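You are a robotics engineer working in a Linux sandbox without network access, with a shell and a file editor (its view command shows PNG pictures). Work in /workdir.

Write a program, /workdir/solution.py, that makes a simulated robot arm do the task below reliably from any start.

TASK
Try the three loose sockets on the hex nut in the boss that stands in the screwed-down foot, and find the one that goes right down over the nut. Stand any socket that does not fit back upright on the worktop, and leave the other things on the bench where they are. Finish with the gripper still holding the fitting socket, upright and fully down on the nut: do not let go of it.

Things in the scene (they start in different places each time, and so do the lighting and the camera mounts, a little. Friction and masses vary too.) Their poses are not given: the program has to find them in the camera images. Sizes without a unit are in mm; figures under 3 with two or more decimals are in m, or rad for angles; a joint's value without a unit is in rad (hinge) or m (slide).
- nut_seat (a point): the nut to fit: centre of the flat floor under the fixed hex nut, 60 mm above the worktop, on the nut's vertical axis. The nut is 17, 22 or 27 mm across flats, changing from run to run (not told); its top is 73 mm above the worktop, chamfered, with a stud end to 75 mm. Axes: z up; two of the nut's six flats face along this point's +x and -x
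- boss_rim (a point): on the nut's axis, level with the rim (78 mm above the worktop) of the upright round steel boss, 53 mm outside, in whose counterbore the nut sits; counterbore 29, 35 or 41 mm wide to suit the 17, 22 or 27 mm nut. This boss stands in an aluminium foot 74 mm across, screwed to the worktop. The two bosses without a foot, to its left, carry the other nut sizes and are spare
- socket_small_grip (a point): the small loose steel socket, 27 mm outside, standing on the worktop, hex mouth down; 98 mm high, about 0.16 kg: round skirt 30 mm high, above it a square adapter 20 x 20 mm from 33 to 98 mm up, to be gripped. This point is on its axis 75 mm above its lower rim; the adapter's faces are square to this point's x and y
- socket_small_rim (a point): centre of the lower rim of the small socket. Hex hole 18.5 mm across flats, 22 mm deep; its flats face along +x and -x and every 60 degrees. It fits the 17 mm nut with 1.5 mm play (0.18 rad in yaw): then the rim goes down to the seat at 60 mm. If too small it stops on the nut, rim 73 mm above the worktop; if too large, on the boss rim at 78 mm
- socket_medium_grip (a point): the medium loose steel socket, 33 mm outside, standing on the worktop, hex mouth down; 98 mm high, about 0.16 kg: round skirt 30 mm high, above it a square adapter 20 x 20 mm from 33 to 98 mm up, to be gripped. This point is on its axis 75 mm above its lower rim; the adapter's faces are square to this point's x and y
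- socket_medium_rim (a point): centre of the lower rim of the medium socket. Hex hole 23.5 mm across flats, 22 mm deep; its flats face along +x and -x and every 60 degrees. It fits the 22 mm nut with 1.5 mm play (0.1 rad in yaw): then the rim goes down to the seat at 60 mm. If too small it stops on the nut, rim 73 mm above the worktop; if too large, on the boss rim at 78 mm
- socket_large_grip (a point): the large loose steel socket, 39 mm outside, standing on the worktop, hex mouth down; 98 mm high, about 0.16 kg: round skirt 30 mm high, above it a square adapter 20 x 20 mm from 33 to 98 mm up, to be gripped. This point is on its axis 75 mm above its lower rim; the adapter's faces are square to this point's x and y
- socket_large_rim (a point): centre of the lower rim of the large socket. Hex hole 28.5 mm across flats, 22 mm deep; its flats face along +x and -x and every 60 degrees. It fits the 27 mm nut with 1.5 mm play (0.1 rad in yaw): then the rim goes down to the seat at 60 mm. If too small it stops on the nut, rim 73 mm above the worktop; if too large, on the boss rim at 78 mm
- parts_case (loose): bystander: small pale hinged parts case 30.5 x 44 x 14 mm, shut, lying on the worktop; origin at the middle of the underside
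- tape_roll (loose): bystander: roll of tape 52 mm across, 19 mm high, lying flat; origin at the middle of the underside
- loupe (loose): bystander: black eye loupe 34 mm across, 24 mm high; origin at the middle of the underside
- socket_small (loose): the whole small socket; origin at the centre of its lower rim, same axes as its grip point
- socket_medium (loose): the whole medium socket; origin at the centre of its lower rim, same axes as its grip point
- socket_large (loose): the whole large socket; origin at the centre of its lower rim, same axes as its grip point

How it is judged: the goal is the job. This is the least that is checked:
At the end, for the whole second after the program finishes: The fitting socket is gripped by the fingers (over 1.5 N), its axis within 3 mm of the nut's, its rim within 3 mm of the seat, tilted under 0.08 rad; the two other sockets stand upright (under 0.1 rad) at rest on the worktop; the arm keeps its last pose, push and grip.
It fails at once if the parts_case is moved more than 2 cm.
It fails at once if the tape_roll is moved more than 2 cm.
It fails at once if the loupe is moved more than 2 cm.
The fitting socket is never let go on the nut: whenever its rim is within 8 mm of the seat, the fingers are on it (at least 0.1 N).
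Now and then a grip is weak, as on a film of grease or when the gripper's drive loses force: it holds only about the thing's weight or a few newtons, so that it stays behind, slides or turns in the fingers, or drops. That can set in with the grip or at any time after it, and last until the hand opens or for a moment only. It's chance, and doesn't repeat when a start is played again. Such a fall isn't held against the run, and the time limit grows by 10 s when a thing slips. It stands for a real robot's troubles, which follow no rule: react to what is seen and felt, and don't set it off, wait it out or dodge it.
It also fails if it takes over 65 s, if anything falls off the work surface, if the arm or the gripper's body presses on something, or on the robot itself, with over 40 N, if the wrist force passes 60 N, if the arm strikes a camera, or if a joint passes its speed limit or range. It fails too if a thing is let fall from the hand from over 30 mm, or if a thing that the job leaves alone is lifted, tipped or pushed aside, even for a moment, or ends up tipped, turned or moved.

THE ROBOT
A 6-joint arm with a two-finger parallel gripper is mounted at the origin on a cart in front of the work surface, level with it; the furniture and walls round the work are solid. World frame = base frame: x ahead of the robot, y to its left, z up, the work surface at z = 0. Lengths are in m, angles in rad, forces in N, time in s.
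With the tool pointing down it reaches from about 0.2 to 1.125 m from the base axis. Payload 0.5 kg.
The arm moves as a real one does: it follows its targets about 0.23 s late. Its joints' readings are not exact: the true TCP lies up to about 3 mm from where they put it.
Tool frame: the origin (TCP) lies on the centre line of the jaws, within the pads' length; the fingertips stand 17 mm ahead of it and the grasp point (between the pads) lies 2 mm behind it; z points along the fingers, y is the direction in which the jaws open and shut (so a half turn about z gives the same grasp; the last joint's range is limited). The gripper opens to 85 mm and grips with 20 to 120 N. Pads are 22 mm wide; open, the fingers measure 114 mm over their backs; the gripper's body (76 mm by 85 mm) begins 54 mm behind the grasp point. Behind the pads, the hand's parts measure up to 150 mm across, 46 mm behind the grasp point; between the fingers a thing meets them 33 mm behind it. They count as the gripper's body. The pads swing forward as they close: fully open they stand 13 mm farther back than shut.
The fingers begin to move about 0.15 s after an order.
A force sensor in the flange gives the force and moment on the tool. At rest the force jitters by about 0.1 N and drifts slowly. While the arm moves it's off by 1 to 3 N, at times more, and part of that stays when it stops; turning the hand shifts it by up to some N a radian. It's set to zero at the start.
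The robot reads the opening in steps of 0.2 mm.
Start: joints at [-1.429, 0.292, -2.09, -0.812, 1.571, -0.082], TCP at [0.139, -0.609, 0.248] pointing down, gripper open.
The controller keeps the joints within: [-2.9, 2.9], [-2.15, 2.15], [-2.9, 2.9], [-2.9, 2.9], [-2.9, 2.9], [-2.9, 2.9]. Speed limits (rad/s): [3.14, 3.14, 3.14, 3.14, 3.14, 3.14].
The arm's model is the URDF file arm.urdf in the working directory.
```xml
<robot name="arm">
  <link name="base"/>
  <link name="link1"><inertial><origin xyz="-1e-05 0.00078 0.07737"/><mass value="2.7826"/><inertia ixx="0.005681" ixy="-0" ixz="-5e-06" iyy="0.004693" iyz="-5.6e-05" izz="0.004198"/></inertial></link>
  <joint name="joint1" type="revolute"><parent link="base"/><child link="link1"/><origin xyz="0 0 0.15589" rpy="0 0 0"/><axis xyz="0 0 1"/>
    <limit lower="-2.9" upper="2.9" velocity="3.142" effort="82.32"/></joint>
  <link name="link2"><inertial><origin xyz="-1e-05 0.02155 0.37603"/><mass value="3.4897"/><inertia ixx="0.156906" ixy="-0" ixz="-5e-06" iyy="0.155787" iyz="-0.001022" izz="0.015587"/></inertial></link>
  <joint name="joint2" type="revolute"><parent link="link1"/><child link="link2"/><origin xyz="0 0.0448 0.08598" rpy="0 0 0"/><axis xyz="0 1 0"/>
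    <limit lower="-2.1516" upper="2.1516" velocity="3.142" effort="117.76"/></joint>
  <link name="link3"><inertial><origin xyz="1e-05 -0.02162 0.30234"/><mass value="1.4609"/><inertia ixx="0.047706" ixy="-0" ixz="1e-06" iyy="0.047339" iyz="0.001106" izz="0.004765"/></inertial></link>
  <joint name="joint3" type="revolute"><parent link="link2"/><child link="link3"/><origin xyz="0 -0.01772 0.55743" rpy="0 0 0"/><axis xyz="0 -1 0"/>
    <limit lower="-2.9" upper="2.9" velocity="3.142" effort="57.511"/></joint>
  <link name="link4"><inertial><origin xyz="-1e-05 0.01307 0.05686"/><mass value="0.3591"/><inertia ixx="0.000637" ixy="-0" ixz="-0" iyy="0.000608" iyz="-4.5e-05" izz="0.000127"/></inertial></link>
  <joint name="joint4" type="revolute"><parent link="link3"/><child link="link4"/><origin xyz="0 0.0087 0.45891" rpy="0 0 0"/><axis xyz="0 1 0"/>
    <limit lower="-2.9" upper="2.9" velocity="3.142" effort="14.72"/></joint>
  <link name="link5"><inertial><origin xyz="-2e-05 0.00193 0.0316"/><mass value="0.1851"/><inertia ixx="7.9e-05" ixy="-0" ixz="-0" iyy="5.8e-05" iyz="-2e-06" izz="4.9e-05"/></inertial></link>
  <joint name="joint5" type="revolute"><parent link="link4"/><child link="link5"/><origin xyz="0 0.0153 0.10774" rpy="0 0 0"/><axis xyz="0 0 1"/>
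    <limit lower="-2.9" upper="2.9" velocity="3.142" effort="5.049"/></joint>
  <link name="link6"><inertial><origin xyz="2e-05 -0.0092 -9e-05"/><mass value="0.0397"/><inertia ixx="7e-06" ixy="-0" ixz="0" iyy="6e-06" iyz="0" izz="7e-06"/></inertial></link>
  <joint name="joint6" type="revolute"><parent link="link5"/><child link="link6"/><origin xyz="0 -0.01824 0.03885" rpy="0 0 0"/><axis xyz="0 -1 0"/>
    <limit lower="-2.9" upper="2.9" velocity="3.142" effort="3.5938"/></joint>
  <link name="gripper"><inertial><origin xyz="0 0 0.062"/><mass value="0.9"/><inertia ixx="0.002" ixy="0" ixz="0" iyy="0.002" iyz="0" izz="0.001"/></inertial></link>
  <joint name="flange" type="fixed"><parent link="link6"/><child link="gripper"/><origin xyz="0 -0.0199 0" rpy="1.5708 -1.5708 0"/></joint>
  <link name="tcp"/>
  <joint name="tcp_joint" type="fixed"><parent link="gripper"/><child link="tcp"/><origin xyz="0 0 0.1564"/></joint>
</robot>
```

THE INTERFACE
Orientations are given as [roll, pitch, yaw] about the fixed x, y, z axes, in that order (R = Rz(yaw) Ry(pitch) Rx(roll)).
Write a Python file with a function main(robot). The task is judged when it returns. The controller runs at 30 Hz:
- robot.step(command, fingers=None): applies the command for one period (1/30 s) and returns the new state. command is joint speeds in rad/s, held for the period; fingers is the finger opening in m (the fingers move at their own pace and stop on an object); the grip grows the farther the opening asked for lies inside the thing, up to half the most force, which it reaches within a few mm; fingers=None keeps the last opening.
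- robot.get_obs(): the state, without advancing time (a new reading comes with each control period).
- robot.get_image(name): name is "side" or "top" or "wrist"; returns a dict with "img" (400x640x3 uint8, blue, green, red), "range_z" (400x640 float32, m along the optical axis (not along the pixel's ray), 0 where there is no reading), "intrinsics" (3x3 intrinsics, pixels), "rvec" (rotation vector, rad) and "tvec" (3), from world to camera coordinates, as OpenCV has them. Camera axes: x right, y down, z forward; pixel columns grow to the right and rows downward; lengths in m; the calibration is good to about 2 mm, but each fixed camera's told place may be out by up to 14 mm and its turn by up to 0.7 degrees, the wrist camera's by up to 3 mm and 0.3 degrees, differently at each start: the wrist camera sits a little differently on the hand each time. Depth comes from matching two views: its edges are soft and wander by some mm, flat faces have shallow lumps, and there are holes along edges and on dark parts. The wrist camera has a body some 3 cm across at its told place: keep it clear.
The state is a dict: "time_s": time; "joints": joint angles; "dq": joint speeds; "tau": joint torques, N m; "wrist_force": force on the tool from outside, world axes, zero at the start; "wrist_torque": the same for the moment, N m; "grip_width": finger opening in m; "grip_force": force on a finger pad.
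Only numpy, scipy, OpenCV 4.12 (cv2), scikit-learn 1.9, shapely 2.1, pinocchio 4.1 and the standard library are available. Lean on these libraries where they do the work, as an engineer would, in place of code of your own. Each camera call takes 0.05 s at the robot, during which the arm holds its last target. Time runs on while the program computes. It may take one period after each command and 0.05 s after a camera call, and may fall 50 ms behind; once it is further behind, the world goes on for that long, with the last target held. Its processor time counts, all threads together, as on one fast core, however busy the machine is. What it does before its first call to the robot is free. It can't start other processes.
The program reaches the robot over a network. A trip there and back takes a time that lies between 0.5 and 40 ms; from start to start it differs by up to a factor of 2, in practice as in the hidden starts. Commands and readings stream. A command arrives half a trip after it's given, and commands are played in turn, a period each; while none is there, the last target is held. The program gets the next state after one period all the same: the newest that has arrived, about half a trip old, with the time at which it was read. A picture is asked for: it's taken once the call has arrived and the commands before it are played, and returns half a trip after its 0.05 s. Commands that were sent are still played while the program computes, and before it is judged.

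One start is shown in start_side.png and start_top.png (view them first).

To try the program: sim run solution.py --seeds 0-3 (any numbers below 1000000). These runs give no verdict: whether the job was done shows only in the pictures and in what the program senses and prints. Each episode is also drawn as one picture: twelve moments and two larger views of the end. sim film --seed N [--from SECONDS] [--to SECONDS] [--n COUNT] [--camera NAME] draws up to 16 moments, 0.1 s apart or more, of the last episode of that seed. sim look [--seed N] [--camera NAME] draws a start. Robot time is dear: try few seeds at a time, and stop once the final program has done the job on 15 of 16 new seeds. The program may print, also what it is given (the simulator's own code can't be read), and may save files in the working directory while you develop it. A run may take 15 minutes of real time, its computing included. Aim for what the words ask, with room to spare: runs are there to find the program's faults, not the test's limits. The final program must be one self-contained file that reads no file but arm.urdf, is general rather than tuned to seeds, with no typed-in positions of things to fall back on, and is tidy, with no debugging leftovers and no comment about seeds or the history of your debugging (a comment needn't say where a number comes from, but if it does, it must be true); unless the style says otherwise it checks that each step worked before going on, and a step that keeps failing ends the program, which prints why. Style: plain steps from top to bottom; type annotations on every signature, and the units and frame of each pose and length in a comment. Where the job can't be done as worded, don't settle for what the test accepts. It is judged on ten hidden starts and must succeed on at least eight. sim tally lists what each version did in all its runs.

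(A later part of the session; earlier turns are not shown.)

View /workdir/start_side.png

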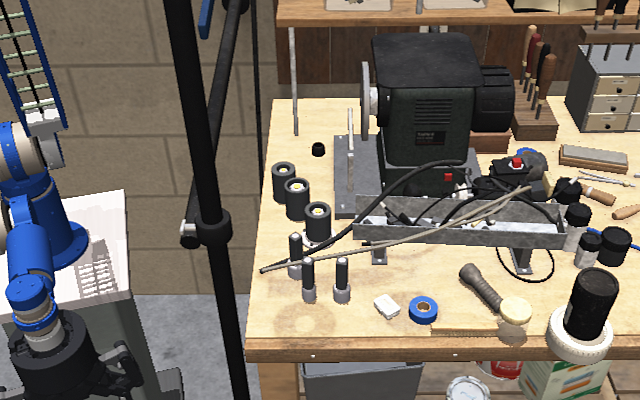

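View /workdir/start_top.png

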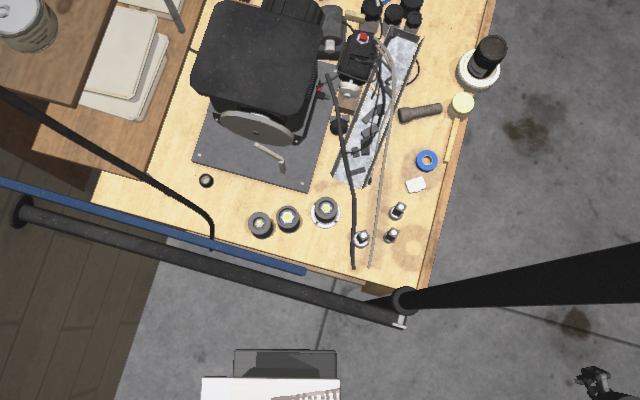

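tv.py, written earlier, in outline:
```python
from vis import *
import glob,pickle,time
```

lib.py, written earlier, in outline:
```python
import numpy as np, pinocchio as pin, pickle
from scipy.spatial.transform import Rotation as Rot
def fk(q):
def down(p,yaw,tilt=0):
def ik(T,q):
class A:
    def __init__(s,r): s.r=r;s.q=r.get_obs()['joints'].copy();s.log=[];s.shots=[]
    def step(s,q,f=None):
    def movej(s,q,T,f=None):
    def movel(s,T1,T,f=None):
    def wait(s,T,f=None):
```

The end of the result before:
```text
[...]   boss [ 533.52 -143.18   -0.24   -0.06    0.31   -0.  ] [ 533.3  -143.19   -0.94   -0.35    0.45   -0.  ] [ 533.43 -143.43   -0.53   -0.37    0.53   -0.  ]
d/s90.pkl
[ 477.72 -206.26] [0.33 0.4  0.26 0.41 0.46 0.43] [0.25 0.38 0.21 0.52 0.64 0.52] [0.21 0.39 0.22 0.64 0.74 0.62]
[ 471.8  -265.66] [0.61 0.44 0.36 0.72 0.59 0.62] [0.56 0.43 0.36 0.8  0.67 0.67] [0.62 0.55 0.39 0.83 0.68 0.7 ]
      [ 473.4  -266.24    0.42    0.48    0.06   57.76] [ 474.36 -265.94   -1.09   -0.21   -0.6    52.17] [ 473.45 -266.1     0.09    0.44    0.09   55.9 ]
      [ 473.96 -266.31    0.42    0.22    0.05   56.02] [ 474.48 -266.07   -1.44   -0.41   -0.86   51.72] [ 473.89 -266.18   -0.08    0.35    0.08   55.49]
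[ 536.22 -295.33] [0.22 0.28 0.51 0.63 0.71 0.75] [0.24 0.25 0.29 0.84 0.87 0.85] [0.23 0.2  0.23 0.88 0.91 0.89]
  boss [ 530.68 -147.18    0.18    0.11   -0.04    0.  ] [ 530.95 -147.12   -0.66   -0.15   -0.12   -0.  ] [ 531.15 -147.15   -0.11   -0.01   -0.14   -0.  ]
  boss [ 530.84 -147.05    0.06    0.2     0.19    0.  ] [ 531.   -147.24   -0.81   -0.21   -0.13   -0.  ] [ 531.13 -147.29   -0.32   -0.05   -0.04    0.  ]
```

```bash
cd /workdir; cat > t4.py <<'E'
from tv import *
from lib import fk
A=np.full((700,900,3),255,np.uint8);B=np.full((700,500,3),255,np.uint8)
for i,f in enumerate(sorted(glob.glob('d/s[0-9]*.pkl'))):
    S=pickle.load(open(f,'rb'))[0]
    for j in (0,1,2,4):
        v=View(S[j]['wrist']);p=apply(np.linalg.inv(fk(S[j]['obs']['joints'])),v.points);p=p[(p[:,2]<.022)&(abs(p[:,1])<.089)&(abs(p[:,0])<.049)&(p[:,2]>-.1)]
        t=p[(p[:,2]>-.01)&(p[:,0]>.005)]
        L,R=t[t[:,1]>0],t[t[:,1]<0]
        print(j,len(L),len(R),(np.median(L,0)+np.median(R,0))*500,np.median(L,0)*1e3)
        if i==0 and j==1:
            A[((p[:,2]+.1)*5000).astype(int),((p[:,1]+.09)*5000).astype(int)]=cv2.applyColorMap(np.clip(p[:,0]*6000,0,255).astype(np.uint8)[:,None],cv2.COLORMAP_TURBO)[:,0]
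            B[((p[:,2]+.1)*5000).astype(int),((p[:,0]+.05)*5000).astype(int)]=0
for I in (A,B):
  I[::50,::4]=(0,0,255);I[::4,::50]=(0,0,255)
cv2.imwrite('a.png',np.hstack([A,B]))
E
python3 t4.py
```

View /workdir/a.png

```text
0 214 257 [ 7.97  1.93 -6.57] [ 8.13 45.79 -6.75]
1 405 443 [ 8.27  2.12 -2.96] [ 8.5  24.86 -2.85]
2 416 463 [ 8.25  2.33 -3.08] [ 8.49 25.09 -3.61]
4 399 500 [ 8.29  2.33 -3.23] [ 8.4  24.87 -3.44]
0 204 268 [ 8.47 -1.13 -6.37] [ 8.54 42.25 -6.55]
1 485 497 [ 8.73 -0.62 -2.17] [ 8.65 22.36 -1.56]
2 438 572 [ 8.71 -0.44 -2.31] [ 8.6  22.29 -1.89]
4 575 544 [ 8.75 -0.38 -2.76] [ 8.77 22.58 -2.71]
0 197 257 [ 7.67  1.53 -5.85] [ 7.87 46.15 -6.14]
1 347 517 [ 7.97  1.44 -2.15] [ 8.01 24.07 -2.37]
2 355 509 [ 7.96  1.65 -2.58] [ 8.   24.24 -2.12]
4 431 506 [ 7.99  1.5  -2.7 ] [ 7.95 24.16 -2.45]
0 270 300 [ 9.35  0.97 -6.3 ] [ 9.49 43.96 -6.17]
1 547 612 [10.27  2.08 -3.43] [10.2  25.06 -3.17]
2 503 611 [10.15  2.03 -2.58] [10.23 25.22 -3.42]
4 497 605 [10.23  1.82 -3.29] [10.14 25.09 -3.56]
```

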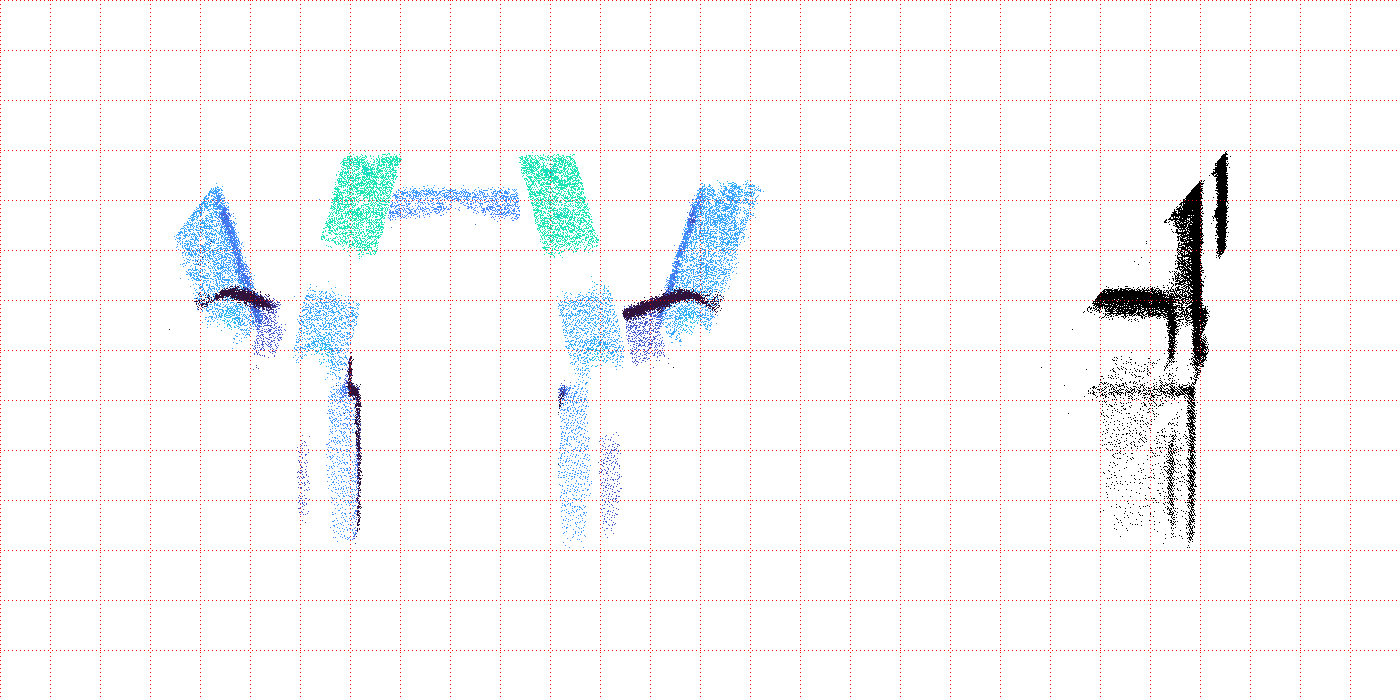

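```bash
cd /workdir; cat > solution.py <<'E'
"""Find the socket that fits the nut in the footed boss, and hold it down on the nut.

Lengths are in m, angles in rad, forces in N, times in s. A pose is a 4x4 matrix in the
world (base) frame unless its comment names another frame. A size is 0, 1 or 2: small,
medium or large. The frame of a socket is at the centre of its lower rim; the frame of
the boss is on the nut's axis, level with the worktop; both have z up.

The arm reaches the bench through a gap between a pole and a bar. With the hand vertical
its wrist would strike them, so the hand leans about the jaws' axis; the socket stays upright.
"""
from __future__ import annotations

import itertools
from dataclasses import dataclass
from typing import Any

import cv2
import numpy as np
import pinocchio as pin
from scipy.optimize import least_squares

Array = np.ndarray

# The parts (m). Triples go by size.
NUT_FLATS = (0.017, 0.022, 0.027)
BORE_RADII = (0.0145, 0.0175, 0.0205)
SKIRT_RADII = (0.0135, 0.0165, 0.0195)
SIZE_NAMES = ("small", "medium", "large")
SEAT_Z, NUT_TOP_Z, BOSS_TOP_Z = 0.060, 0.073, 0.078  # above the worktop
BOSS_RADIUS, FOOT_RADIUS = 0.0265, 0.037
SKIRT_HEIGHT, SOCKET_HEIGHT = 0.030, 0.098  # above the socket's rim
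ADAPTER_HALF, ADAPTER_FILLET, CAP_RADIUS = 0.010, 0.0015, 0.007

# The handling (m, N, s).
PERIOD = 1 / 30
OPEN, SHUT = 0.040, 0.010  # finger openings asked for
GRIP_HEIGHT = 0.080  # TCP above the socket's rim
LOOK_Z = 0.135  # TCP above the worktop, fingertips clear of the sockets
CARRY_Z = 0.110  # rim of the held socket above the worktop
HOVER_Z = 0.086  # the same, while lining up over the boss
TOUCH_FORCE, BUMP_FORCE = 6.0, 25.0

# The cell's fixed furniture as rods: end, end, radius (world frame, m).
FURNITURE = (
    ((0.3225, -0.274, 0.000), (0.3225, -0.274, 1.000), 0.017),  # pole
    ((0.3225, -0.274, 0.200), (0.3225, -0.274, 0.222), 0.030),  # its collar
    ((0.281, -0.265, 0.197), (0.378, 0.100, 0.236), 0.015),  # rail
    ((0.362, -0.072, 0.466), (0.393, 0.045, 0.493), 0.011),  # blue bar
    ((0.660, -0.040, 0.100), (0.660, -0.040, 0.290), 0.015),  # nearest edges of the grinder
    ((0.660, -0.040, 0.290), (0.840, -0.090, 0.290), 0.015),
    ((0.660, -0.040, 0.290), (0.690, 0.100, 0.290), 0.015),
)
# The way in: round the pole, over the rail, to where the wrist camera overlooks the work.
# TCP position (world frame, m) and heading of the vertical hand (rad).
WAY_IN = (
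    ((0.168, -0.218, 0.300), -1.10),
    ((0.259, -0.093, 0.290), -0.50),
    ((0.402, -0.161, 0.270), -0.45),
    ((0.488, -0.186, 0.225), -0.30),
)
# Boxes round the robot: frame, low corner, high corner, rounding (in that frame, m).
ROBOT_BOXES = (
    ("link2", (-0.045, -0.020, 0.000), (0.045, 0.060, 0.600), 0.012),  # upper arm
    ("link3", (-0.050, -0.070, -0.050), (0.050, 0.020, 0.050), 0.012),  # elbow
    ("link3", (-0.030, -0.049, 0.000), (0.030, 0.003, 0.459), 0.012),  # forearm
    ("link3", (-0.029, -0.089, 0.415), (0.029, 0.010, 0.488), 0.012),  # motor of joint 4
    ("link4", (-0.023, -0.008, -0.023), (0.023, 0.039, 0.170), 0.012),  # wrist
    ("link6", (-0.020, -0.020, -0.020), (0.020, 0.040, 0.020), 0.012),
    ("tcp", (-0.038, -0.043, -0.157), (0.038, 0.043, -0.056), 0.010),  # gripper body
    ("tcp", (-0.018, -0.075, -0.100), (0.018, 0.075, -0.048), 0.008),  # knuckles
    ("tcp", (-0.014, -0.054, -0.055), (0.014, 0.054, -0.028), 0.008),  # finger links
    ("tcp", (-0.011, -0.034, -0.028), (0.011, 0.034, 0.017), 0.003),  # pads
    ("tcp", (0.047, -0.007, -0.142), (0.082, 0.028, -0.107), 0.012),  # wrist camera
)
MIN_CLEARANCE, AMPLE_CLEARANCE = 0.004, 0.022  # m

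# How far a fit may stray from its guess: x, y, z (m), turns about x, y, z (rad), thing's frame.
STANDING_SPREAD = (0.005, 0.005, 0.003, 0.003, 0.003, 0.3)
BOSS_SPREAD = (0.005, 0.005, 0.003, 0.002, 0.002, 1e-4)
HELD_SPREAD = (0.004, 0.004, 0.004, 0.01, 0.05, 0.01)

MODEL = pin.buildModelFromUrdf("arm.urdf")
DATA = MODEL.createData()
TCP = MODEL.getFrameId("tcp")
FLIP = np.diag([1.0, -1.0, -1.0])


class Failure(Exception):
    """A step failed in a way that ends the program."""


class Slip(Exception):
    """The socket has moved in the fingers, or has left them."""


# ---------------------------------------------------------------- geometry

def pose(position: Any, yaw: float = 0.0) -> Array:
    """Upright pose from a position (m) and a turn about z (rad)."""
    return pin.SE3(pin.rpy.rpyToMatrix(0.0, 0.0, yaw), np.array(position, float)).homogeneous


def hand_pose(position: Any, heading: float, lean: float = 0.0, roll: float = 0.0) -> Array:
    """TCP pose at a position (m), the camera facing `heading` and the hand leaning that way (rad)."""
    turn = pin.rpy.rpyToMatrix(roll, lean, heading) @ FLIP
    return pin.SE3(turn, np.array(position, float)).homogeneous


def hand_angles(hand: Array) -> Array:
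    """Heading, lean and roll (rad) of a TCP pose."""
    return pin.rpy.matrixToRpy(hand[:3, :3] @ FLIP)[::-1]


def yaw_of(frame: Array) -> float:
    """Direction (rad) of a pose's x axis, seen from above."""
    return float(np.arctan2(frame[1, 0], frame[0, 0]))


def shifted(frame: Array, offset: Any) -> Array:
    """A pose moved by an offset (world frame, m)."""
    return pose(offset) @ frame


def at_height(frame: Array, z: float) -> Array:
    """A pose moved straight up or down to height z (m)."""
    return shifted(frame, (0.0, 0.0, z - frame[2, 3]))


def apply(frame: Array, points: Array) -> Array:
    """Points (m) given in a frame, expressed in that frame's parent."""
    return points @ frame[:3, :3].T + frame[:3, 3]


def forward(joints: Array) -> Array:
    """TCP pose for joint angles (rad). Leaves every link's pose in DATA."""
    pin.framesForwardKinematics(MODEL, DATA, joints)
    return DATA.oMf[TCP].homogeneous


def inverse(hand: Array, joints: Array) -> Array:
    """Joint angles (rad) for a TCP pose, near the given ones."""
    for _ in range(50):
        now = forward(joints)
        error = np.r_[hand[:3, 3] - now[:3, 3], pin.log3(hand[:3, :3] @ now[:3, :3].T)]
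        if np.abs(error).max() < 1e-6:
            return joints
        jacobian = pin.computeFrameJacobian(MODEL, DATA, joints, TCP, pin.LOCAL_WORLD_ALIGNED)
        step = np.linalg.solve(jacobian, error)
        joints = joints + step * min(1.0, 0.3 / np.abs(step).max())
    raise Failure("a pose is out of reach")


def straight_path(joints: Array, goal: Array, shares: Array) -> list[Array]:
    """Joint angles (rad) at the given shares (0 to 1) of a straight move to a TCP pose."""
    start = forward(joints)
    first, last = np.r_[start[:3, 3], hand_angles(start)], np.r_[goal[:3, 3], hand_angles(goal)]
    path = []
    for share in shares:
        between = first + share * (last - first)
        joints = inverse(hand_pose(between[:3], *between[3:]), joints)
        path.append(joints)
    return path


def rod_spheres(end_a: Any, end_b: Any, radius: float) -> Array:
    """Spheres (x, y, z, radius; world frame, m) that fill a rod."""
    count = int(np.linalg.norm(np.subtract(end_a, end_b)) / 0.012) + 2
    return np.c_[np.linspace(end_a, end_b, count), np.full(count, radius)]


FURNITURE_SPHERES = np.vstack([rod_spheres(*rod) for rod in FURNITURE])


def clearance(path: list[Array], spheres: Array = FURNITURE_SPHERES) -> float:
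    """Least gap (m) between the robot and some spheres along a list of joint angles (rad)."""
    least = np.inf
    for joints in path:
        forward(joints)
        for name, low, high, rounding in ROBOT_BOXES:
            frame = DATA.oMf[MODEL.getFrameId(name)]
            local = (spheres[:, :3] - frame.translation) @ frame.rotation
            nearest = np.clip(local, np.add(low, rounding), np.subtract(high, rounding))
            least = min(least, np.min(np.linalg.norm(local - nearest, axis=1) - spheres[:, 3]) - rounding)
    return float(least)


def route(joints: Array, goals: list[Array]) -> list[Array]:
    """Joint angles (rad) sampled along straight moves through some TCP poses."""
    path = [joints]
    for goal in goals:
        path += straight_path(path[-1], goal, np.linspace(0.0, 1.0, 7)[1:])
    return path[1:]


# ---------------------------------------------------------------- the arm

class Arm:
    """Streams joint targets, and watches the wrist force and the grip."""

    def __init__(self, robot: Any) -> None:
        self.robot = robot
        self.state = robot.get_obs()
        self.target = np.array(self.state["joints"])  # rad, where the joints are wanted
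        self.sag = np.zeros(6)  # rad, by which the joints fall short of their commands at rest
        self.sent = self.target.copy()  # rad, the sum of all commands
        self.opening = OPEN  # m

    def hand(self) -> Array:
        """TCP pose by the joints' readings."""
        return forward(np.array(self.state["joints"]))

    def force(self) -> Array:
        """Force on the tool (world axes, N)."""
        return np.array(self.state["wrist_force"])

    def step(self, target: Array) -> None:
        """Head for joint angles (rad) for one period."""
        command = target + self.sag
        self.state = self.robot.step((command - self.sent) / PERIOD, self.opening)
        self.target, self.sent = target, command

    def wait(self, seconds: float) -> Array:
        """Keep the target; returns the mean force (world axes, N) over the last readings."""
        forces = []
        for _ in range(round(seconds / PERIOD)):
            self.step(self.target)
            forces.append(self.force())
        return np.mean(forces[-4:], axis=0)

    def settle(self) -> None:
        """Come to rest in free air, and note how far the joints sag there."""
        self.wait(0.5)
        self.target = np.array(self.state["joints"])
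        self.sag = self.sent - self.target

    def move(self, goal: Array, speed: float = 0.2) -> None:
        """Move straight to a TCP pose at a mean speed (m/s), if the furniture allows it."""
        start = forward(self.target)
        distance = np.linalg.norm(goal[:3, 3] - start[:3, 3])
        turn = np.abs(hand_angles(goal) - hand_angles(start)).max()
        seconds = max(distance / speed, turn / (5 * speed), np.sqrt(distance / speed) * 0.8, 0.2)
        t = np.linspace(0.0, 1.0, int(seconds / PERIOD) + 2)[1:]
        path = straight_path(self.target, goal, 10 * t**3 - 15 * t**4 + 6 * t**5)
        if clearance(path[::-3]) < MIN_CLEARANCE:
            raise Failure("the furniture blocks the arm's way")
        before = self.force()
        for index, joints in enumerate(path):
            self.step(joints)
            if np.linalg.norm(self.force() - before) > BUMP_FORCE:
                for back in path[max(index - 15, 0):index][::-2]:
                    self.step(back)
                raise Failure("the hand bumped into something")

    def set_fingers(self, opening: float) -> None:
        """Ask for an opening (m) and give the fingers time to get there."""
        self.opening = opening
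        self.wait(0.7)

    def grips(self) -> bool:
        """Whether the fingers press on something as wide as an adapter."""
        return abs(self.state["grip_width"] - 2 * ADAPTER_HALF) < 0.003 and self.state["grip_force"] > 10.0

    def look(self) -> View:
        """A picture from the wrist camera, with the arm at rest."""
        return View(self.robot.get_image("wrist"), self.hand())

    def feel_down(self, lowest: float, speed: float) -> bool:
        """Lower the TCP at a speed (m/s) to height `lowest` (m); True if it is stopped on the way."""
        unloaded = self.wait(0.15)
        goal = forward(self.target)
        while self.hand()[2, 3] > lowest:
            push = self.force() - unloaded
            if push[2] > TOUCH_FORCE:
                goal = at_height(goal, self.hand()[2, 3])
                self.step(inverse(goal, self.target))
                return True
            sideways = np.sign(push[:2]) * np.clip(np.abs(push[:2]) - 1.5, 0.0, 8.0)  # N
            goal = shifted(goal, PERIOD * np.r_[0.0002 * sideways, -speed])
            goal[2, 3] = max(goal[2, 3], lowest - 0.001)
            self.step(inverse(goal, self.target))
        return False


# ---------------------------------------------------------------- seeing

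class View:
    """One picture from the wrist camera, and the TCP pose at which it was taken."""

    def __init__(self, shot: dict[str, Any], hand: Array) -> None:
        self.hand = hand
        intrinsics = np.asarray(shot["intrinsics"], float)
        self.focal, self.centre = np.diag(intrinsics)[:2], intrinsics[:2, 2]  # pixels
        turn = cv2.Rodrigues(np.asarray(shot["rvec"], float))[0]
        self.from_world = pin.SE3(turn, np.ravel(shot["tvec"]).astype(float)).homogeneous
        self.camera = np.linalg.inv(self.from_world)
        lab = cv2.cvtColor(shot["img"].astype(np.float32) / 255, cv2.COLOR_BGR2Lab)
        self.colour = cv2.GaussianBlur(lab * np.float32([1.0, 1.5, 1.5]), (0, 0), 0.7)
        self.depth = shot["range_z"]
        kernel = np.ones((3, 3), np.uint8)
        far = cv2.dilate(self.depth, kernel)
        near = cv2.erode(np.where(self.depth > 0, self.depth, far), kernel)
        rows, columns = np.nonzero((self.depth > 0) & (self.depth < 0.5) & (far - near < 0.035 * self.depth))
        rays = np.c_[(np.c_[columns, rows] - self.centre) / self.focal, np.ones(len(rows))]
        self.points = apply(self.camera, rays * self.depth[rows, columns, None])  # world frame, m

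    def project(self, points: Array) -> tuple[Array, Array]:
        """Pixels and depths (m) of points (world frame, m)."""
        local = apply(self.from_world, points)
        return local[:, :2] / local[:, 2:] * self.focal + self.centre, local[:, 2]

    def contrast(self, frame: Array, outline: Array, reach: int) -> tuple[Array, Array, Array]:
        """Colour contrast across an outline given in a frame, in half-pixel steps to `reach` each side.

        Returns the outline's pixels, its normals in the picture, and a row of contrasts per
        point, which is zero where the point is hidden.
        """
        pixels, depth = self.project(apply(frame, outline[:, :3]))
        along = self.project(apply(frame, outline[:, :3] + 1e-4 * outline[:, 3:]))[0] - pixels
        normals = along[:, ::-1] * [1, -1] / np.linalg.norm(along, axis=1, keepdims=True)
        steps = np.arange(-reach - 0.5, reach + 0.75, 0.5)
        strip = (pixels[:, None] + steps[:, None] * normals[:, None]).astype(np.float32)
        colours = cv2.remap(self.colour, strip, None, cv2.INTER_LINEAR)
        depths = cv2.remap(self.depth, strip, None, cv2.INTER_NEAREST)
        hidden = np.mean((depths > 0) & (depths < depth[:, None] - 0.012), axis=1) > 0.5
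        inside = np.all((strip > 0) & (strip < np.array(self.depth.shape[::-1]) - 1), axis=(1, 2))
        contrasts = np.linalg.norm(colours[:, 2:] - colours[:, :-2], axis=2)
        return pixels, normals, contrasts * (inside & ~hidden)[:, None]

    def edges(self, frame: Array, outline: Array, reach: int) -> tuple[Array, Array, Array]:
        """The picture's edge within `reach` pixels of each outline point: pixel, normal, weight."""
        pixels, normals, contrasts = self.contrast(frame, outline, reach)
        steps = np.arange(-reach, reach + 0.25, 0.5)
        best = np.argmax(contrasts * np.exp(-0.5 * (steps / reach) ** 2), axis=1).clip(1, len(steps) - 2)
        before, peak, after = (contrasts[np.arange(len(best)), best + k] for k in (-1, 0, 1))
        between = np.clip(0.5 * (before - after) / np.minimum(before - 2 * peak + after, -1e-6), -1, 1)
        found = pixels + (steps[best] + 0.5 * between)[:, None] * normals
        return found, normals, np.clip((peak - 1.0) / 4.0, 0.0, 1.0)

    def height_mask(self, low: float, high: float) -> tuple[Array, Array]:
        """Plan of what lies between two heights (m), 1 mm a cell, and its first cell's x, y (world, m)."""
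        points = self.points[(self.points[:, 2] > low) & (self.points[:, 2] < high)]
        origin = self.camera[:2, 3] - 0.3
        cells = np.round((points[:, :2] - origin) * 1000).astype(int).clip(0, 599)
        mask = np.zeros((600, 600), np.uint8)
        mask[cells[:, 1], cells[:, 0]] = 1
        return cv2.morphologyEx(mask, cv2.MORPH_CLOSE, np.ones((3, 3), np.uint8)), origin


# An outline is an array of rows: point (m), then tangent, in the frame of its thing.

def arc(radius: float, z: float, count: int, middle: float = 0.0, half: float = np.pi) -> Array:
    """Outline of a level arc about the z axis (m), `half` either side of `middle` (rad)."""
    a = np.linspace(middle - half, middle + half, count)
    return np.c_[radius * np.cos(a), radius * np.sin(a), np.full(count, z), -np.sin(a), np.cos(a), 0 * a]


def upright_line(place: Array, low: float, high: float, count: int) -> Array:
    """Outline of a vertical line at x, y between two heights (m)."""
    return np.c_[np.linspace((*place, low), (*place, high), count), np.tile((0.0, 0.0, 1.0), (count, 1))]


def polygon(sides: int, flats: float, z: float, count: int) -> Array:
    """Outline of a level polygon, `flats` (m) across, one side facing +x; the corners are left out."""
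    along = 0.4 * flats * np.tan(np.pi / sides) * np.linspace(-1, 1, count)
    side = np.array([(flats / 2, y, z, 0.0, 1.0, 0.0) for y in along]).reshape(-1, 3)
    turns = 2 * np.pi * np.arange(sides) / sides
    return np.vstack([apply(pose((0, 0, 0), turn), side).reshape(-1, 6) for turn in turns])


def flanks(radius: float, eye: Array) -> tuple[float, float, Array]:
    """For a cylinder about z seen from `eye` (m): middle and half angle (rad) of its visible side, its flanks' x, y."""
    middle, half = np.arctan2(eye[1], eye[0]), np.arccos(min(radius / np.hypot(*eye[:2]), 1.0))
    return middle, half, arc(radius, 0.0, 2, middle, half)[:, :2]


def solid(*excesses: Array) -> Array:
    """Signed distance (m) to a solid, from how far (m) points lie beyond each of its faces."""
    excess = np.stack(excesses)
    return np.linalg.norm(np.maximum(excess, 0), axis=0) + np.minimum(excess.max(axis=0), 0)


@dataclass
class Socket:
    """A socket's size and pose."""
    size: int
    frame: Array

    def distance(self, points: Array) -> Array:
        """Signed distance (m) of points (own frame, m) from the surface."""
        x, y, z = points.T
        skirt = solid(np.hypot(x, y) - SKIRT_RADII[self.size], z - SKIRT_HEIGHT - 0.001, -z)
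        half, top = ADAPTER_HALF - ADAPTER_FILLET, SOCKET_HEIGHT - ADAPTER_FILLET
        return np.minimum(skirt, solid(abs(x) - half, abs(y) - half, z - top, SKIRT_HEIGHT - z) - ADAPTER_FILLET)

    def outline(self, eye: Array) -> Array:
        """The edges seen from `eye` (own frame, m)."""
        radius = SKIRT_RADII[self.size]
        middle, half, skirt_sides = flanks(radius, eye)
        corners = (ADAPTER_HALF - ADAPTER_FILLET) * np.array([[1, 1], [1, -1], [-1, 1], [-1, -1]])
        left = np.array([-np.sin(middle), np.cos(middle)])
        bearings = corners @ left / np.linalg.norm(corners - eye[:2], axis=1)
        adapter_sides = corners[[bearings.argmax(), bearings.argmin()]] + ADAPTER_FILLET * np.array([left, -left])
        return np.vstack([upright_line(side, 0.002, SKIRT_HEIGHT - 0.002, 14) for side in skirt_sides]
                         + [upright_line(side, 0.038, SOCKET_HEIGHT - 0.003, 20) for side in adapter_sides]
                         + [arc(radius - 0.0001, 0.0003, 36, middle, half), arc(CAP_RADIUS, SOCKET_HEIGHT, 20),
                            polygon(4, 2 * ADAPTER_HALF - 0.001, SOCKET_HEIGHT - 0.0005, 6)])


@dataclass
class Boss:
    """The size of the nut and the pose of its boss; two of the nut's flats face along x."""
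    size: int
    frame: Array

    def distance(self, points: Array) -> Array:
        """Signed distance (m) of points (own frame, m) from the surface above the foot."""
        r, z = np.hypot(points[:, 0], points[:, 1]), points[:, 2]
        wall = solid(r - BOSS_RADIUS, BORE_RADII[self.size] - r, z - BOSS_TOP_Z, 0.015 - z)
        nut = solid(r - 0.525 * NUT_FLATS[self.size], z - NUT_TOP_Z - 0.0005, 0.015 - z)
        floor = solid(r - BOSS_RADIUS + 0.003, z - SEAT_Z, 0.015 - z)
        return np.minimum.reduce([wall, nut, floor])

    def outline(self, eye: Array) -> Array:
        """The edges seen from `eye` (own frame, m)."""
        return np.vstack([upright_line(side, 0.020, BOSS_TOP_Z - 0.002, 20) for side in flanks(BOSS_RADIUS, eye)[2]]
                         + [arc(BOSS_RADIUS - 0.0002, BOSS_TOP_Z - 0.0003, 70),
                            arc(BORE_RADII[self.size] + 0.0002, BOSS_TOP_Z - 0.0002, 50)])


def points_round(view: View, frame: Array, radius: float) -> Array:
    """A share of the view's points (world frame, m) within a radius (m) of a thing's axis."""
    local = apply(np.linalg.inv(frame), view.points)
    points = view.points[(np.hypot(local[:, 0], local[:, 1]) < radius) & (abs(local[:, 2] - 0.055) < 0.05)]
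    return points[::max(1, len(points) // 1500)]


def fit(view: View, thing: Socket | Boss, spread: tuple[float, ...]) -> tuple[Array, float]:
    """Fit a thing's shape to the depth and the colour edges, starting from its pose.

    Returns the new pose and a score: the share of the outline that has an edge on it plus
    the share of the nearby points that lie on the surface.
    """
    cloud = points_round(view, thing.frame, 0.04)

    def moved(change: Array) -> Array:
        change = change * spread
        return thing.frame @ pin.SE3(pin.exp3(change[3:]), change[:3]).homogeneous

    def off_surface(frame: Array, points: Array) -> Array:
        return thing.distance(apply(np.linalg.inv(frame), points))  # m

    def off_edge(frame: Array) -> Array:
        return np.sum((view.project(apply(frame, outline[:, :3]))[0] - edges) * normals, axis=1)  # pixels

    def residuals(change: Array) -> Array:
        frame = moved(change)
        return np.r_[0.5 * np.arctan(2 * off_surface(frame, near) / gate),
                     trust * weights * np.arctan(4 * off_edge(frame) / reach), 0.5 * change]

    best = np.zeros(6)
    for gate, reach, trust in ((0.006, 4, 0.0), (0.003, 4, 1.0), (0.002, 2, 1.0)):  # m, pixels, in edges
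        near = cloud[abs(off_surface(moved(best), cloud)) < gate]
        outline = thing.outline(apply(np.linalg.inv(moved(best)), view.camera[:3, 3]))
        edges, normals, weights = view.edges(moved(best), outline, reach)
        best = least_squares(residuals, best, method="lm", xtol=1e-3, ftol=1e-3, max_nfev=60).x
    frame = moved(best)
    on_surface = np.sum(abs(off_surface(frame, cloud)) < 0.001) / max(len(cloud), 100)
    return frame, float(np.mean(weights * (abs(off_edge(frame)) < 0.8)) + on_surface)


def find_boss(view: View) -> Boss:
    """The boss that stands in the foot, with the size and turn of its nut."""
    mask, origin = view.height_mask(SEAT_Z - 0.006, BOSS_TOP_Z + 0.006)
    cv2.drawContours(mask, cv2.findContours(mask, cv2.RETR_EXTERNAL, cv2.CHAIN_APPROX_SIMPLE)[0], -1, 1, -1)
    cores = cv2.distanceTransform(mask, cv2.DIST_L2, 5) > 800 * BOSS_RADIUS
    footed = []
    for centre in origin + cv2.connectedComponentsWithStats(cores.astype(np.uint8))[3][1:] / 1000:
        r = np.linalg.norm(view.points[:, :2] - centre, axis=1)
        heights = view.points[(r > BOSS_RADIUS + 0.003) & (r < FOOT_RADIUS - 0.002), 2]
        if np.sum((heights > 0.003) & (heights < 0.014)) > np.sum(heights < 0.003):
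            footed.append(centre)
    if not footed:
        raise Failure("no boss with a foot is in sight")
    guess = pose((*min(footed, key=lambda centre: centre[1]), 0.0))
    fits = [fit(view, Boss(size, guess), BOSS_SPREAD) for size in range(3)]
    size = int(np.argmax([score for _, score in fits]))
    hexagon = polygon(6, NUT_FLATS[size], NUT_TOP_Z - 0.0015, 10)
    turns = [pose(fits[size][0][:3, 3], yaw) for yaw in np.radians(np.arange(60))]
    sharpness = np.array([np.sqrt(view.contrast(turn, hexagon, 1)[2].mean(axis=1)).mean() for turn in turns])
    peak = np.maximum(sharpness - np.median(sharpness), 0.0) ** 2
    yaw = np.angle(np.sum(peak * np.exp(6j * np.radians(np.arange(60))))) / 6
    return Boss(size, pose(fits[size][0][:3, 3], yaw))


def find_standing(view: View) -> list[Array]:
    """Rough poses of the sockets that stand on the worktop, from their square tops."""
    mask, origin = view.height_mask(SOCKET_HEIGHT - 0.007, SOCKET_HEIGHT + 0.006)
    frames = []
    for contour in cv2.findContours(mask, cv2.RETR_EXTERNAL, cv2.CHAIN_APPROX_SIMPLE)[0]:
        centre, sides, degrees = cv2.minAreaRect(contour)  # mm
        if 13 < min(sides) and max(sides) < 27:
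            frames.append(pose((*(origin + np.array(centre) / 1000), 0.0), np.radians(degrees)))
    return frames


def jaw_offset(view: View) -> float:
    """Where the camera sees the middle of the open jaws along the tool's y axis (m)."""
    local = apply(np.linalg.inv(view.hand), view.points)
    tips = local[(abs(local[:, 0] - 0.010) < 0.006) & (abs(local[:, 1]) < 0.04) & (abs(local[:, 2] - 0.004) < 0.014), 1]
    if min(np.sum(tips > 0), np.sum(tips < 0)) < 30:
        return 0.0
    return float(np.median(tips[tips > 0]) + np.median(tips[tips < 0])) / 2


def see_held(view: View, size: int, held: Array) -> Array:
    """The pose in the tool frame of a socket last seen at `held` (tool frame); raises Slip if it moved."""
    frame, score = fit(view, Socket(size, view.hand @ held), HELD_SPREAD)
    now = np.linalg.inv(view.hand) @ frame
    change = np.linalg.inv(held) @ now
    print("   held", score, change[:3, 3] * 1e3, np.degrees(pin.log3(change[:3, :3])))  # DEBUG
    if score < 0.6 or abs(change[2, 3]) > 0.003 or np.hypot(*change[:2, 2]) > 0.05:
        raise Slip
    return now


# ---------------------------------------------------------------- planning

def plan_grasp(joints: Array, socket: Socket, others: list[Socket]) -> Array:
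    """The TCP pose on a standing socket's flats that leaves the arm most room, at a small lean."""
    neighbours = np.vstack([rod_spheres(other.frame[:3, 3], other.frame[:3, 3] + (0, 0, SOCKET_HEIGHT - 0.006), 0.013)
                            for other in others])
    first = (yaw_of(socket.frame) + np.pi / 2) % (np.pi / 2) - np.pi / 2
    options = []
    for heading, lean in itertools.product((first, first + np.pi / 2), np.radians([20, 24, 28, 32, 36])):
        grasp = hand_pose(socket.frame[:3, 3] + (0, 0, GRIP_HEIGHT), heading, lean)
        down = route(inverse(shifted(grasp, (0, 0, CARRY_Z)), joints), [grasp])
        room = min(clearance(down), clearance(down[-2:], neighbours) + 0.008, AMPLE_CLEARANCE)
        options.append((room - 0.005 * lean - 0.001 * abs(heading), grasp))
    return max(options, key=lambda option: option[0])[1]


def plan_headings(joints: Array, boss: Boss, held: Array) -> list[float]:
    """Two turns (rad) of the held socket, 30 degrees apart, in one of which its hole matches the nut.

    The square adapter does not show which pair of its faces the hole's flats follow.
    """
    first = (yaw_of(boss.frame) + np.pi / 2) % (np.pi / 6) - np.pi / 2 - np.pi / 6
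    headings = first + np.pi / 6 * np.arange(6)
    rooms = []
    for heading in headings:
        socket = pose(boss.frame[:3, 3], heading)
        goals = [shifted(socket, (0, 0, z)) @ np.linalg.inv(held) for z in (CARRY_Z, SEAT_Z)]
        rooms.append(min(clearance(route(joints, goals)), AMPLE_CLEARANCE) - 0.002 * abs(heading + 0.5))
    best = int(np.argmax(np.minimum(rooms[:-1], rooms[1:])))
    return [headings[best + 1], headings[best]]


# ---------------------------------------------------------------- the steps

def survey(arm: Arm) -> tuple[Boss, list[Socket]]:
    """Look from above, then from a slant that shows the skirts. Returns the sockets by size."""
    arm.settle()
    above = arm.look()
    boss, frames = find_boss(above), find_standing(above)
    if len(frames) != 3:
        raise Failure(f"{len(frames)} standing sockets are in sight instead of 3")
    middle = np.mean([frame[:3, 3] for frame in frames], axis=0)
    arm.move(hand_pose(middle + (0.01, 0.02, 0.17), -0.15, 0.35))
    arm.settle()
    slant = arm.look()
    fits = [[fit(slant, Socket(size, frame), STANDING_SPREAD) for size in range(3)] for frame in frames]
    print("   sizes", np.array([[s for _, s in f] for f in fits]).round(2).tolist())  # DEBUG
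    order = max(itertools.permutations(range(3)), key=lambda o: sum(fits[o[size]][size][1] for size in range(3)))
    return boss, [Socket(size, fits[order[size]][size][0]) for size in range(3)]


def pick_up(arm: Arm, socket: Socket, others: list[Socket]) -> Array:
    """Grip a standing socket and lift it to carrying height. Returns its pose in the tool frame."""
    grasp = plan_grasp(arm.target, socket, others)
    heading, lean, _ = hand_angles(grasp)
    arm.move(at_height(grasp, LOOK_Z))
    arm.settle()
    view = arm.look()
    frame, score = fit(view, socket, STANDING_SPREAD)
    print("   pick", score, frame[:3, 3] * 1e3, np.degrees([heading, lean, yaw_of(frame)]), jaw_offset(view))  # DEBUG
    if score < 0.7:
        raise Failure("the socket is not where it was seen before")
    heading += (yaw_of(frame) - heading + np.pi / 4) % (np.pi / 2) - np.pi / 4
    socket.frame = pose(frame[:3, 3], heading)
    grasp = hand_pose(frame[:3, 3] + (0, 0, GRIP_HEIGHT), heading, lean) @ pose((0, -jaw_offset(view), 0))
    arm.move(at_height(grasp, LOOK_Z - 0.01))
    arm.move(grasp, 0.08)
    arm.settle()
    held = np.linalg.inv(arm.hand()) @ socket.frame
    arm.set_fingers(SHUT)
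    if not arm.grips():
        raise Slip
    arm.move(shifted(grasp, (0, 0, 0.012)), 0.05)
    arm.settle()
    held = see_held(arm.look(), socket.size, held)
    arm.move(shifted(grasp, (0, 0, CARRY_Z)), 0.12)
    return held


def line_up(arm: Arm, size: int, held: Array, boss: Boss, heading: float) -> Array:
    """Bring the held socket upright just over the boss, turned to `heading` (rad).

    Socket and boss are measured in the same picture, so the errors of the arm and of the
    camera's mount cancel. Returns the socket's pose in the tool frame; updates the boss's pose.
    """
    for height in (CARRY_Z, HOVER_Z, HOVER_Z, HOVER_Z):
        arm.move(pose(boss.frame[:3, 3] + (0, 0, height), heading) @ np.linalg.inv(held), 0.15)
        arm.settle()
        view = arm.look()
        held = see_held(view, size, held)
        frame, score = fit(view, boss, BOSS_SPREAD)
        if score < 0.5:
            raise Failure("the boss is not where it was seen before")
        boss.frame = pose(frame[:3, 3], yaw_of(boss.frame))
        print("   line", score, frame[:3, 3] * 1e3, ((view.hand @ held)[:3, 3] - frame[:3, 3]) * 1e3)  # DEBUG
        if height == HOVER_Z and np.linalg.norm((view.hand @ held)[:2, 3] - frame[:2, 3]) < 0.0006:
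            return held
    return held


def rim_height(arm: Arm, held: Array, boss: Boss) -> float:
    """Height (m) in the boss's frame of the rim of a socket at `held` (tool frame)."""
    return float((arm.hand() @ held)[2, 3] - boss.frame[2, 3])


def try_on_nut(arm: Arm, size: int, held: Array, boss: Boss) -> tuple[bool, Array]:
    """Try the held socket on the nut. Returns whether it is seated, and its pose in the tool frame."""
    headings = plan_headings(arm.target, boss, held)
    for heading in headings * 2:
        held = line_up(arm, size, held, boss, heading)
        arm.move(pose(boss.frame[:3, 3] + (0, 0, BOSS_TOP_Z + 0.002), heading) @ np.linalg.inv(held), 0.05)
        arm.wait(0.3)
        tcp_over_rim = arm.hand()[2, 3] - rim_height(arm, held, boss)
        arm.feel_down(SEAT_Z - 0.003 + tcp_over_rim, 0.004)
        arm.wait(0.3)
        held = see_held(arm.look(), size, held)
        height = rim_height(arm, held, boss)
        print(f"{SIZE_NAMES[size]} socket, turned to {np.degrees(heading):.0f} deg: rim stops at {1000 * height:.1f} mm")
        if height < SEAT_Z + 0.002:
            return True, held
        arm.move(shifted(forward(arm.target), (0, 0, CARRY_Z - height)), 0.1)
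    return False, held


def main(robot: Any) -> None:
    arm = Arm(robot)
    try:
        for position, heading in WAY_IN:
            arm.move(hand_pose(position, heading), 0.25)
        boss, sockets = survey(arm)
        print("   boss", boss.size, boss.frame[:3, 3] * 1e3, np.degrees(yaw_of(boss.frame)), [s.frame[:2, 3] * 1e3 for s in sockets])  # DEBUG
        socket = sockets[boss.size]
        held = pick_up(arm, socket, [other for other in sockets if other is not socket])
        try_on_nut(arm, socket.size, held, boss)
    except (Failure, Slip) as why:
        print(f"Stopped: {why!r}")
E
cat > rec.py <<'E'

# ---- dev recorder
import pickle as _pk
np.set_printoptions(precision=2,suppress=True,linewidth=170)
_main=main
class _R:
    def __init__(s,r): s.r=r;s.log=[];s.shots=[];s.q=np.array(r.get_obs()['joints'])
    def get_obs(s): return s.r.get_obs()
    def step(s,c,f=None):
        o=s.r.step(c,f);s.q=s.q+np.array(c)/30;s.log.append((s.q,f,o));return o
    def get_image(s,n):
        i=s.r.get_image(n);s.shots.append((n,i,s.log[-1][2] if s.log else None));return i
def main(robot):
    r=_R(robot)
    try: _main(r)
    finally:
        import os
        k='r%d'%(int(abs(r.log[5][2]['wrist_force'][0])*1e6)%100000);print('   saved',k,r.log[-1][2]['time_s'],r.log[-1][2]['grip_force'])
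        _pk.dump((r.log,r.shots),open('d/%s.pkl'%k,'wb'))
E
cat > off.py <<'E'
from solution import *
import pickle,glob,time
np.set_printoptions(precision=2,suppress=True,linewidth=170)
q=np.array([-1.429,0.292,-2.09,-0.812,1.571,-0.082])
for p,h in WAY_IN:
    P=straight_path(q,hand_pose(p,h),np.linspace(0,1,30));q=P[-1];print(q,clearance(P)*1e3,np.abs(P).max(0))
for f in sorted(glob.glob('d/s[0-9]*.pkl')):
    S=pickle.load(open(f,'rb'))[0];v=View(S[1]['wrist'],forward(S[1]['obs']['joints']));b=find_boss(v);print(b.size,b.frame[:3,3]*1e3,np.degrees(yaw_of(b.frame))%60,len(find_standing(v)),jaw_offset(v))
rng=np.random.default_rng(0);R=[]
for i in range(150):
    so=[Socket(k,pose((*(np.array(c)+rng.uniform(-.008,.008,2)),0),rng.uniform(0,7))) for k,c in enumerate(((.476,-.203),(.468,-.268),(.527,-.289)))]
    boss=Boss(0,pose((rng.uniform(.515,.555),rng.uniform(-.155,-.105),0),rng.uniform(0,1)))
    mid=np.mean([s.frame[:3,3] for s in so],0);p0=route(q,[hand_pose(mid+(0.01,0.02,0.17),-.15,.35)])
    s=so[i%3];ot=[o for o in so if o is not s];t=time.time();g=plan_grasp(p0[-1],s,ot);t1=time.time()
    nb=np.vstack([rod_spheres(o.frame[:3,3],o.frame[:3,3]+(0,0,.092),.013) for o in ot])
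    p1=route(p0[-1],[at_height(g,LOOK_Z)]);p2=route(p1[-1],[g,shifted(g,(0,0,CARRY_Z))]);held=np.linalg.inv(g)@pose(s.frame[:3,3],hand_angles(g)[0])
    t2=time.time();H=plan_headings(p2[-1],boss,held);t3=time.time();G=lambda h,z:pose(boss.frame[:3,3]+(0,0,z),h)@np.linalg.inv(held)
    p3=route(p2[-1],[G(H[0],CARRY_Z)]);p4=route(p3[-1],[G(H[0],.06),G(H[1],CARRY_Z),G(H[1],.06)])
    R.append([i%3,*np.degrees(hand_angles(g)[:2]),np.degrees(H[0]),*[1e3*clearance(p) for p in (p0,p1,p2,p3,p4)],1e3*clearance(p1+p2,nb),1e3*(t1-t),1e3*(t3-t2)])
R=np.array(R)
for k in range(3): print(np.percentile(R[R[:,0]==k],[0,10,50,100],axis=0))
E
python3 off.py
```

```text
[-1.1  -0.51 -2.61 -0.54  1.57 -0.  ] 69.7301493257206 [1.43 0.51 2.61 0.83 1.57 0.11]
[-0.53 -0.49 -2.63 -0.58  1.57 -0.03] 48.213036446246434 [1.1  0.53 2.64 0.58 1.57 0.03]
[-0.5  -0.06 -2.44 -0.81  1.57 -0.05] 24.292491225878077 [0.53 0.49 2.63 0.81 1.57 0.05]
[-0.46  0.18 -2.33 -0.94  1.57 -0.16] 19.15789346728939 [0.5  0.18 2.44 0.94 1.57 0.16]
1 [ 545.67 -145.23   -1.98] 40.69972190457905 3 0.0028409271650112807
0 [ 542.77 -113.26   -0.78] 4.719449878466862 3 -0.000292782606642358
2 [ 534.15 -144.79   -2.35] 42.10940739671878 3 0.0017444568993532777
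2 [ 531.33 -147.2    -0.2 ] 52.41372301532632 3 0.002209856706543027
[[  0.   -27.01  20.   -87.83  10.46  10.63  10.63  17.07  13.5    1.05  19.95  19.37]
 [  0.   -19.67  20.   -67.96  11.92  17.02  16.06  21.8   20.52   4.81  20.16  19.81]
 [  0.    15.13  20.   -44.21  13.75  22.75  31.66  29.23  28.43  14.67  20.48  20.08]
 [  0.    65.96  36.    -0.13  16.28  28.71  47.22  60.38  51.92  34.08  21.33  20.8 ]]
[[  1.   -22.59  20.   -63.71  10.91   6.29   6.25  20.33  20.06  -1.45  19.46  19.19]
 [  1.   -10.85  24.   -48.77  12.31   9.63   9.63  23.56  23.13  -0.57  20.19  19.84]
 [  1.    17.25  28.   -20.89  13.47  17.56  15.75  30.5   30.02   4.88  20.46  20.11]
 [  1.    63.32  32.     8.58  16.01  24.91  27.76  40.8   54.45  10.57  21.24  20.97]]
[[  2.   -33.57  20.   -77.13   8.91  12.82  12.82  23.34  19.9    5.    19.8   19.64]
 [  2.   -13.68  20.   -62.77  11.81  19.6   22.42  26.5   21.24  13.74  20.28  19.78]
 [  2.    13.33  20.   -40.86  13.42  23.07  29.38  33.66  26.77  23.42  20.54  20.02]
 [  2.    61.36  32.    -4.47  16.22  31.25  42.61  45.47  34.01  43.81  21.32  21.68]]
```

```bash
cd /workdir; python3 - <<'E'
s=open('solution.py').read()
s=s.replace('''    neighbours = np.vstack([rod_spheres(other.frame[:3, 3], other.frame[:3, 3] + (0, 0, SOCKET_HEIGHT - 0.006), 0.013)
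                            for other in others])
''','''    neighbours = np.vstack([other.spheres() for other in others])
''')
s=s.replace('''    def outline(self, eye: Array) -> Array:
        """The edges seen from `eye` (own frame, m)."""
        radius = SKIRT''','''    def spheres(self) -> Array:
        """Spheres (x, y, z, radius; world frame, m) over the top half of the adapter."""
        across = (-0.007, 0.0, 0.007)
        centres = np.array(list(itertools.product(across, across, SOCKET_HEIGHT - np.arange(0.003, 0.04, 0.009))))
        return np.c_[apply(self.frame, centres), np.full(len(centres), 0.004)]

    def outline(self, eye: Array) -> Array:
        """The edges seen from `eye` (own frame, m)."""
        radius = SKIRT''')
s=s.replace("(0.01, 0.02, 0.17), -0.15, 0.35","(0.025, 0.015, 0.17), -0.15, 0.45").replace("GRIP_HEIGHT = 0.080","GRIP_HEIGHT = 0.082").replace("neighbours) + 0.008","neighbours) + 0.005")
open('solution.py','w').write(s)
s=open('off.py').read()
s=s.replace("(0.01,0.02,0.17),-.15,.35","(0.025,0.015,0.17),-.15,.45").replace("rod_spheres(o.frame[:3,3],o.frame[:3,3]+(0,0,.092),.013)","o.spheres()")
open('off.py','w').write(s)
E
python3 off.py | tail -12; cat solution.py rec.py > t.py; sim run t.py --seeds 0-2
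```

```text
[[  0.   -24.77  20.   -87.83  15.31  10.63  10.63  17.07  13.76   3.76  21.89  20.68]
 [  0.   -18.87  20.   -67.96  16.46  18.12  16.92  21.37  21.21   8.04  22.28  21.14]
 [  0.    15.98  20.   -45.53  17.81  29.47  30.57  29.17  28.18  16.59  22.86  21.78]
 [  0.    65.96  36.    -6.47  19.68  52.96  61.04  38.4   36.84  39.73  27.64  23.45]]
[[  1.   -22.59  20.   -63.71  15.73   9.24   9.24  21.86  20.51   3.18  21.92  20.76]
 [  1.   -10.85  24.   -48.77  16.7   14.26  10.82  24.68  24.08   5.38  22.32  20.98]
 [  1.    17.25  28.   -21.22  17.57  17.62  16.33  30.8   30.85   7.93  22.88  21.94]
 [  1.    63.32  32.     2.98  19.47  32.53  30.95  40.7   54.88  17.6   29.42  24.98]]
[[  2.   -33.57  20.   -77.13  14.71  12.82  12.82  23.64  19.93   4.78  21.88  20.71]
 [  2.   -13.05  20.   -62.77  16.48  23.1   22.43  26.77  21.23  15.12  22.28  20.92]
 [  2.    13.54  20.   -41.05  17.54  30.25  29.31  33.64  26.84  23.88  22.86  21.65]
 [  2.    66.22  36.    -4.47  19.63  43.39  42.61  46.09  37.44  43.77  30.08  27.45]]
seed 0: ran (22.25 s, 0.45 s of it while the program computed)
  peaks (forces smoothed over 0.04 s; joint_speed as a share of its limit): {'wrist_N': 7.11, 'joint_speed': 0.43}
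  printed:
       sizes [[0.85, 0.87, 1.28], [1.18, 1.45, 1.11], [1.62, 1.14, 1.05]]
       boss 1 [ 545.85 -145.49   -1.97] -19.286413524187193 [array([ 520.58, -290.72]), array([ 468.91, -270.66]), array([ 472.37, -200.07])]
       pick 1.4828783439819098 [ 469.75 -271.62   -0.18] [ 6.68 28.    7.12] 0.0027032225835258716
       held 1.3111814523800904 [0.28 1.39 0.72] [ 0.04  0.3  -0.25]
       held 1.2698401787559392 [-0.15 -0.05 -0.12] [-0.12  0.06 -0.  ]
       line 1.2147125322997416 [ 545.26 -145.78   -0.54] [  0.9   -0.25 109.93]
       held 1.172072225427839 [ 0.08 -0.01  0.  ] [-0.03 -0.03 -0.33]
       line 1.1005329457364341 [ 545.28 -145.85   -0.51] [ 0.61  0.66 85.78]
       held 1.1827921056807758 [-0.1  -0.03  0.02] [-0.01  0.05  0.06]
       line 1.1149699211797077 [ 545.29 -145.89   -0.55] [-0.37  0.77 85.24]
       held 1.2073562476035167 [0.14 0.09 0.05] [ 0.05 -0.09 -0.25]
       line 1.1366571485237917 [ 545.25 -145.82   -0.59] [-0.45 -0.63 85.34]
       held 0.9529918759230739 [-0.39 -0.01 -0.05] [-0.02  0.21  0.23]
    medium socket, turned to -19 deg: rim stops at 60.9 mm
       saved r98256 20.9 62.48183727264404
seed 1: ran (22.45 s, 0.42 s of it while the program computed)
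  peaks (forces smoothed over 0.04 s; joint_speed as a share of its limit): {'wrist_N': 6.54, 'joint_speed': 0.43}
  printed:
       sizes [[1.43, 0.86, 0.82], [1.26, 1.42, 1.12], [0.98, 1.15, 1.63]]
       boss 0 [ 542.87 -113.11   -0.92] 4.589334587168161 [array([ 476.08, -206.47]), array([ 464.6 , -268.77]), array([ 526.94, -283.15])]
       pick 1.4032464057893095 [ 476.29 -206.36    0.07] [-16.17  24.    73.4 ] 0.00013229475739548469
       held 1.3141545452055383 [-0.07  1.17 -0.07] [-0.31  0.89 -1.26]
       held 1.36047495581999 [ 0.01  0.01 -0.06] [-0.04 -0.07 -0.05]
       line 1.06513536456908 [ 544.33 -112.26   -0.08] [  0.36  -2.42 112.1 ]
       held 1.285392744091753 [ 0.01 -0.02  0.05] [-0.    0.03  0.04]
       line 1.0390106332000841 [ 544.67 -112.36   -0.17] [-1.57  1.19 84.33]
       held 1.287408683937826 [ 0.05 -0.02  0.  ] [-0.02 -0.05 -0.19]
       line 1.013329911690492 [ 544.61 -112.29   -0.19] [-1.49  1.07 84.28]
       held 1.3165309391986937 [-0.01 -0.05 -0.01] [-0.02  0.05  0.03]
       line 1.0079154547334546 [ 544.41 -112.19   -0.23] [ 1.42 -0.72 85.99]
       held 0.9009244854860885 [-0.47 -0.05 -0.  ] [-0.05  0.29  0.02]
    small socket, turned to -55 deg: rim stops at 60.0 mm
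       saved r92157 21.1 62.31154918670654
seed 2: ran (20.38 s, 0.46 s of it while the program computed)
  peaks (forces smoothed over 0.04 s; joint_speed as a share of its limit): {'wrist_N': 5.37, 'joint_speed': 0.43}
  printed:
       sizes [[1.42, 0.86, 0.95], [1.18, 1.48, 1.13], [0.9, 1.06, 1.48]]
       boss 2 [ 534.03 -145.16   -2.34] -18.20339080415876 [array([ 480.56, -207.13]), array([ 470.62, -270.1 ]), array([ 525.82, -287.73])]
       pick 1.6078616262392234 [ 526.02 -286.19   -0.04] [-26.88  36.    61.62] 0.002110308682950781
       held 1.3260129085227623 [0.38 0.36 0.4 ] [-0.07  0.33 -0.69]
       held 1.3238973226164816 [-0.15 -0.03 -0.15] [-0.02  0.14 -0.03]
       line 1.318763716503554 [ 533.17 -145.11   -0.1 ] [  2.23  -1.64 109.03]
       held 1.2488338505225238 [ 0.21 -0.01 -0.02] [-0.02 -0.21 -0.05]
       line 1.2366912857636911 [ 533.25 -145.07   -0.45] [ 0.32  0.46 86.96]
       held 0.9737953111952412 [-0.93  0.09  0.22] [0.05 0.56 0.04]
    large socket, turned to -18 deg: rim stops at 60.5 mm
       saved r13991 19.0333 62.405766248703
seed 0 drawn, picture: /workdir/pics/film_13_0.png
seed 1 drawn, picture: /workdir/pics/film_13_1.png
seed 2 drawn, picture: /workdir/pics/film_13_2.png
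3 run
```

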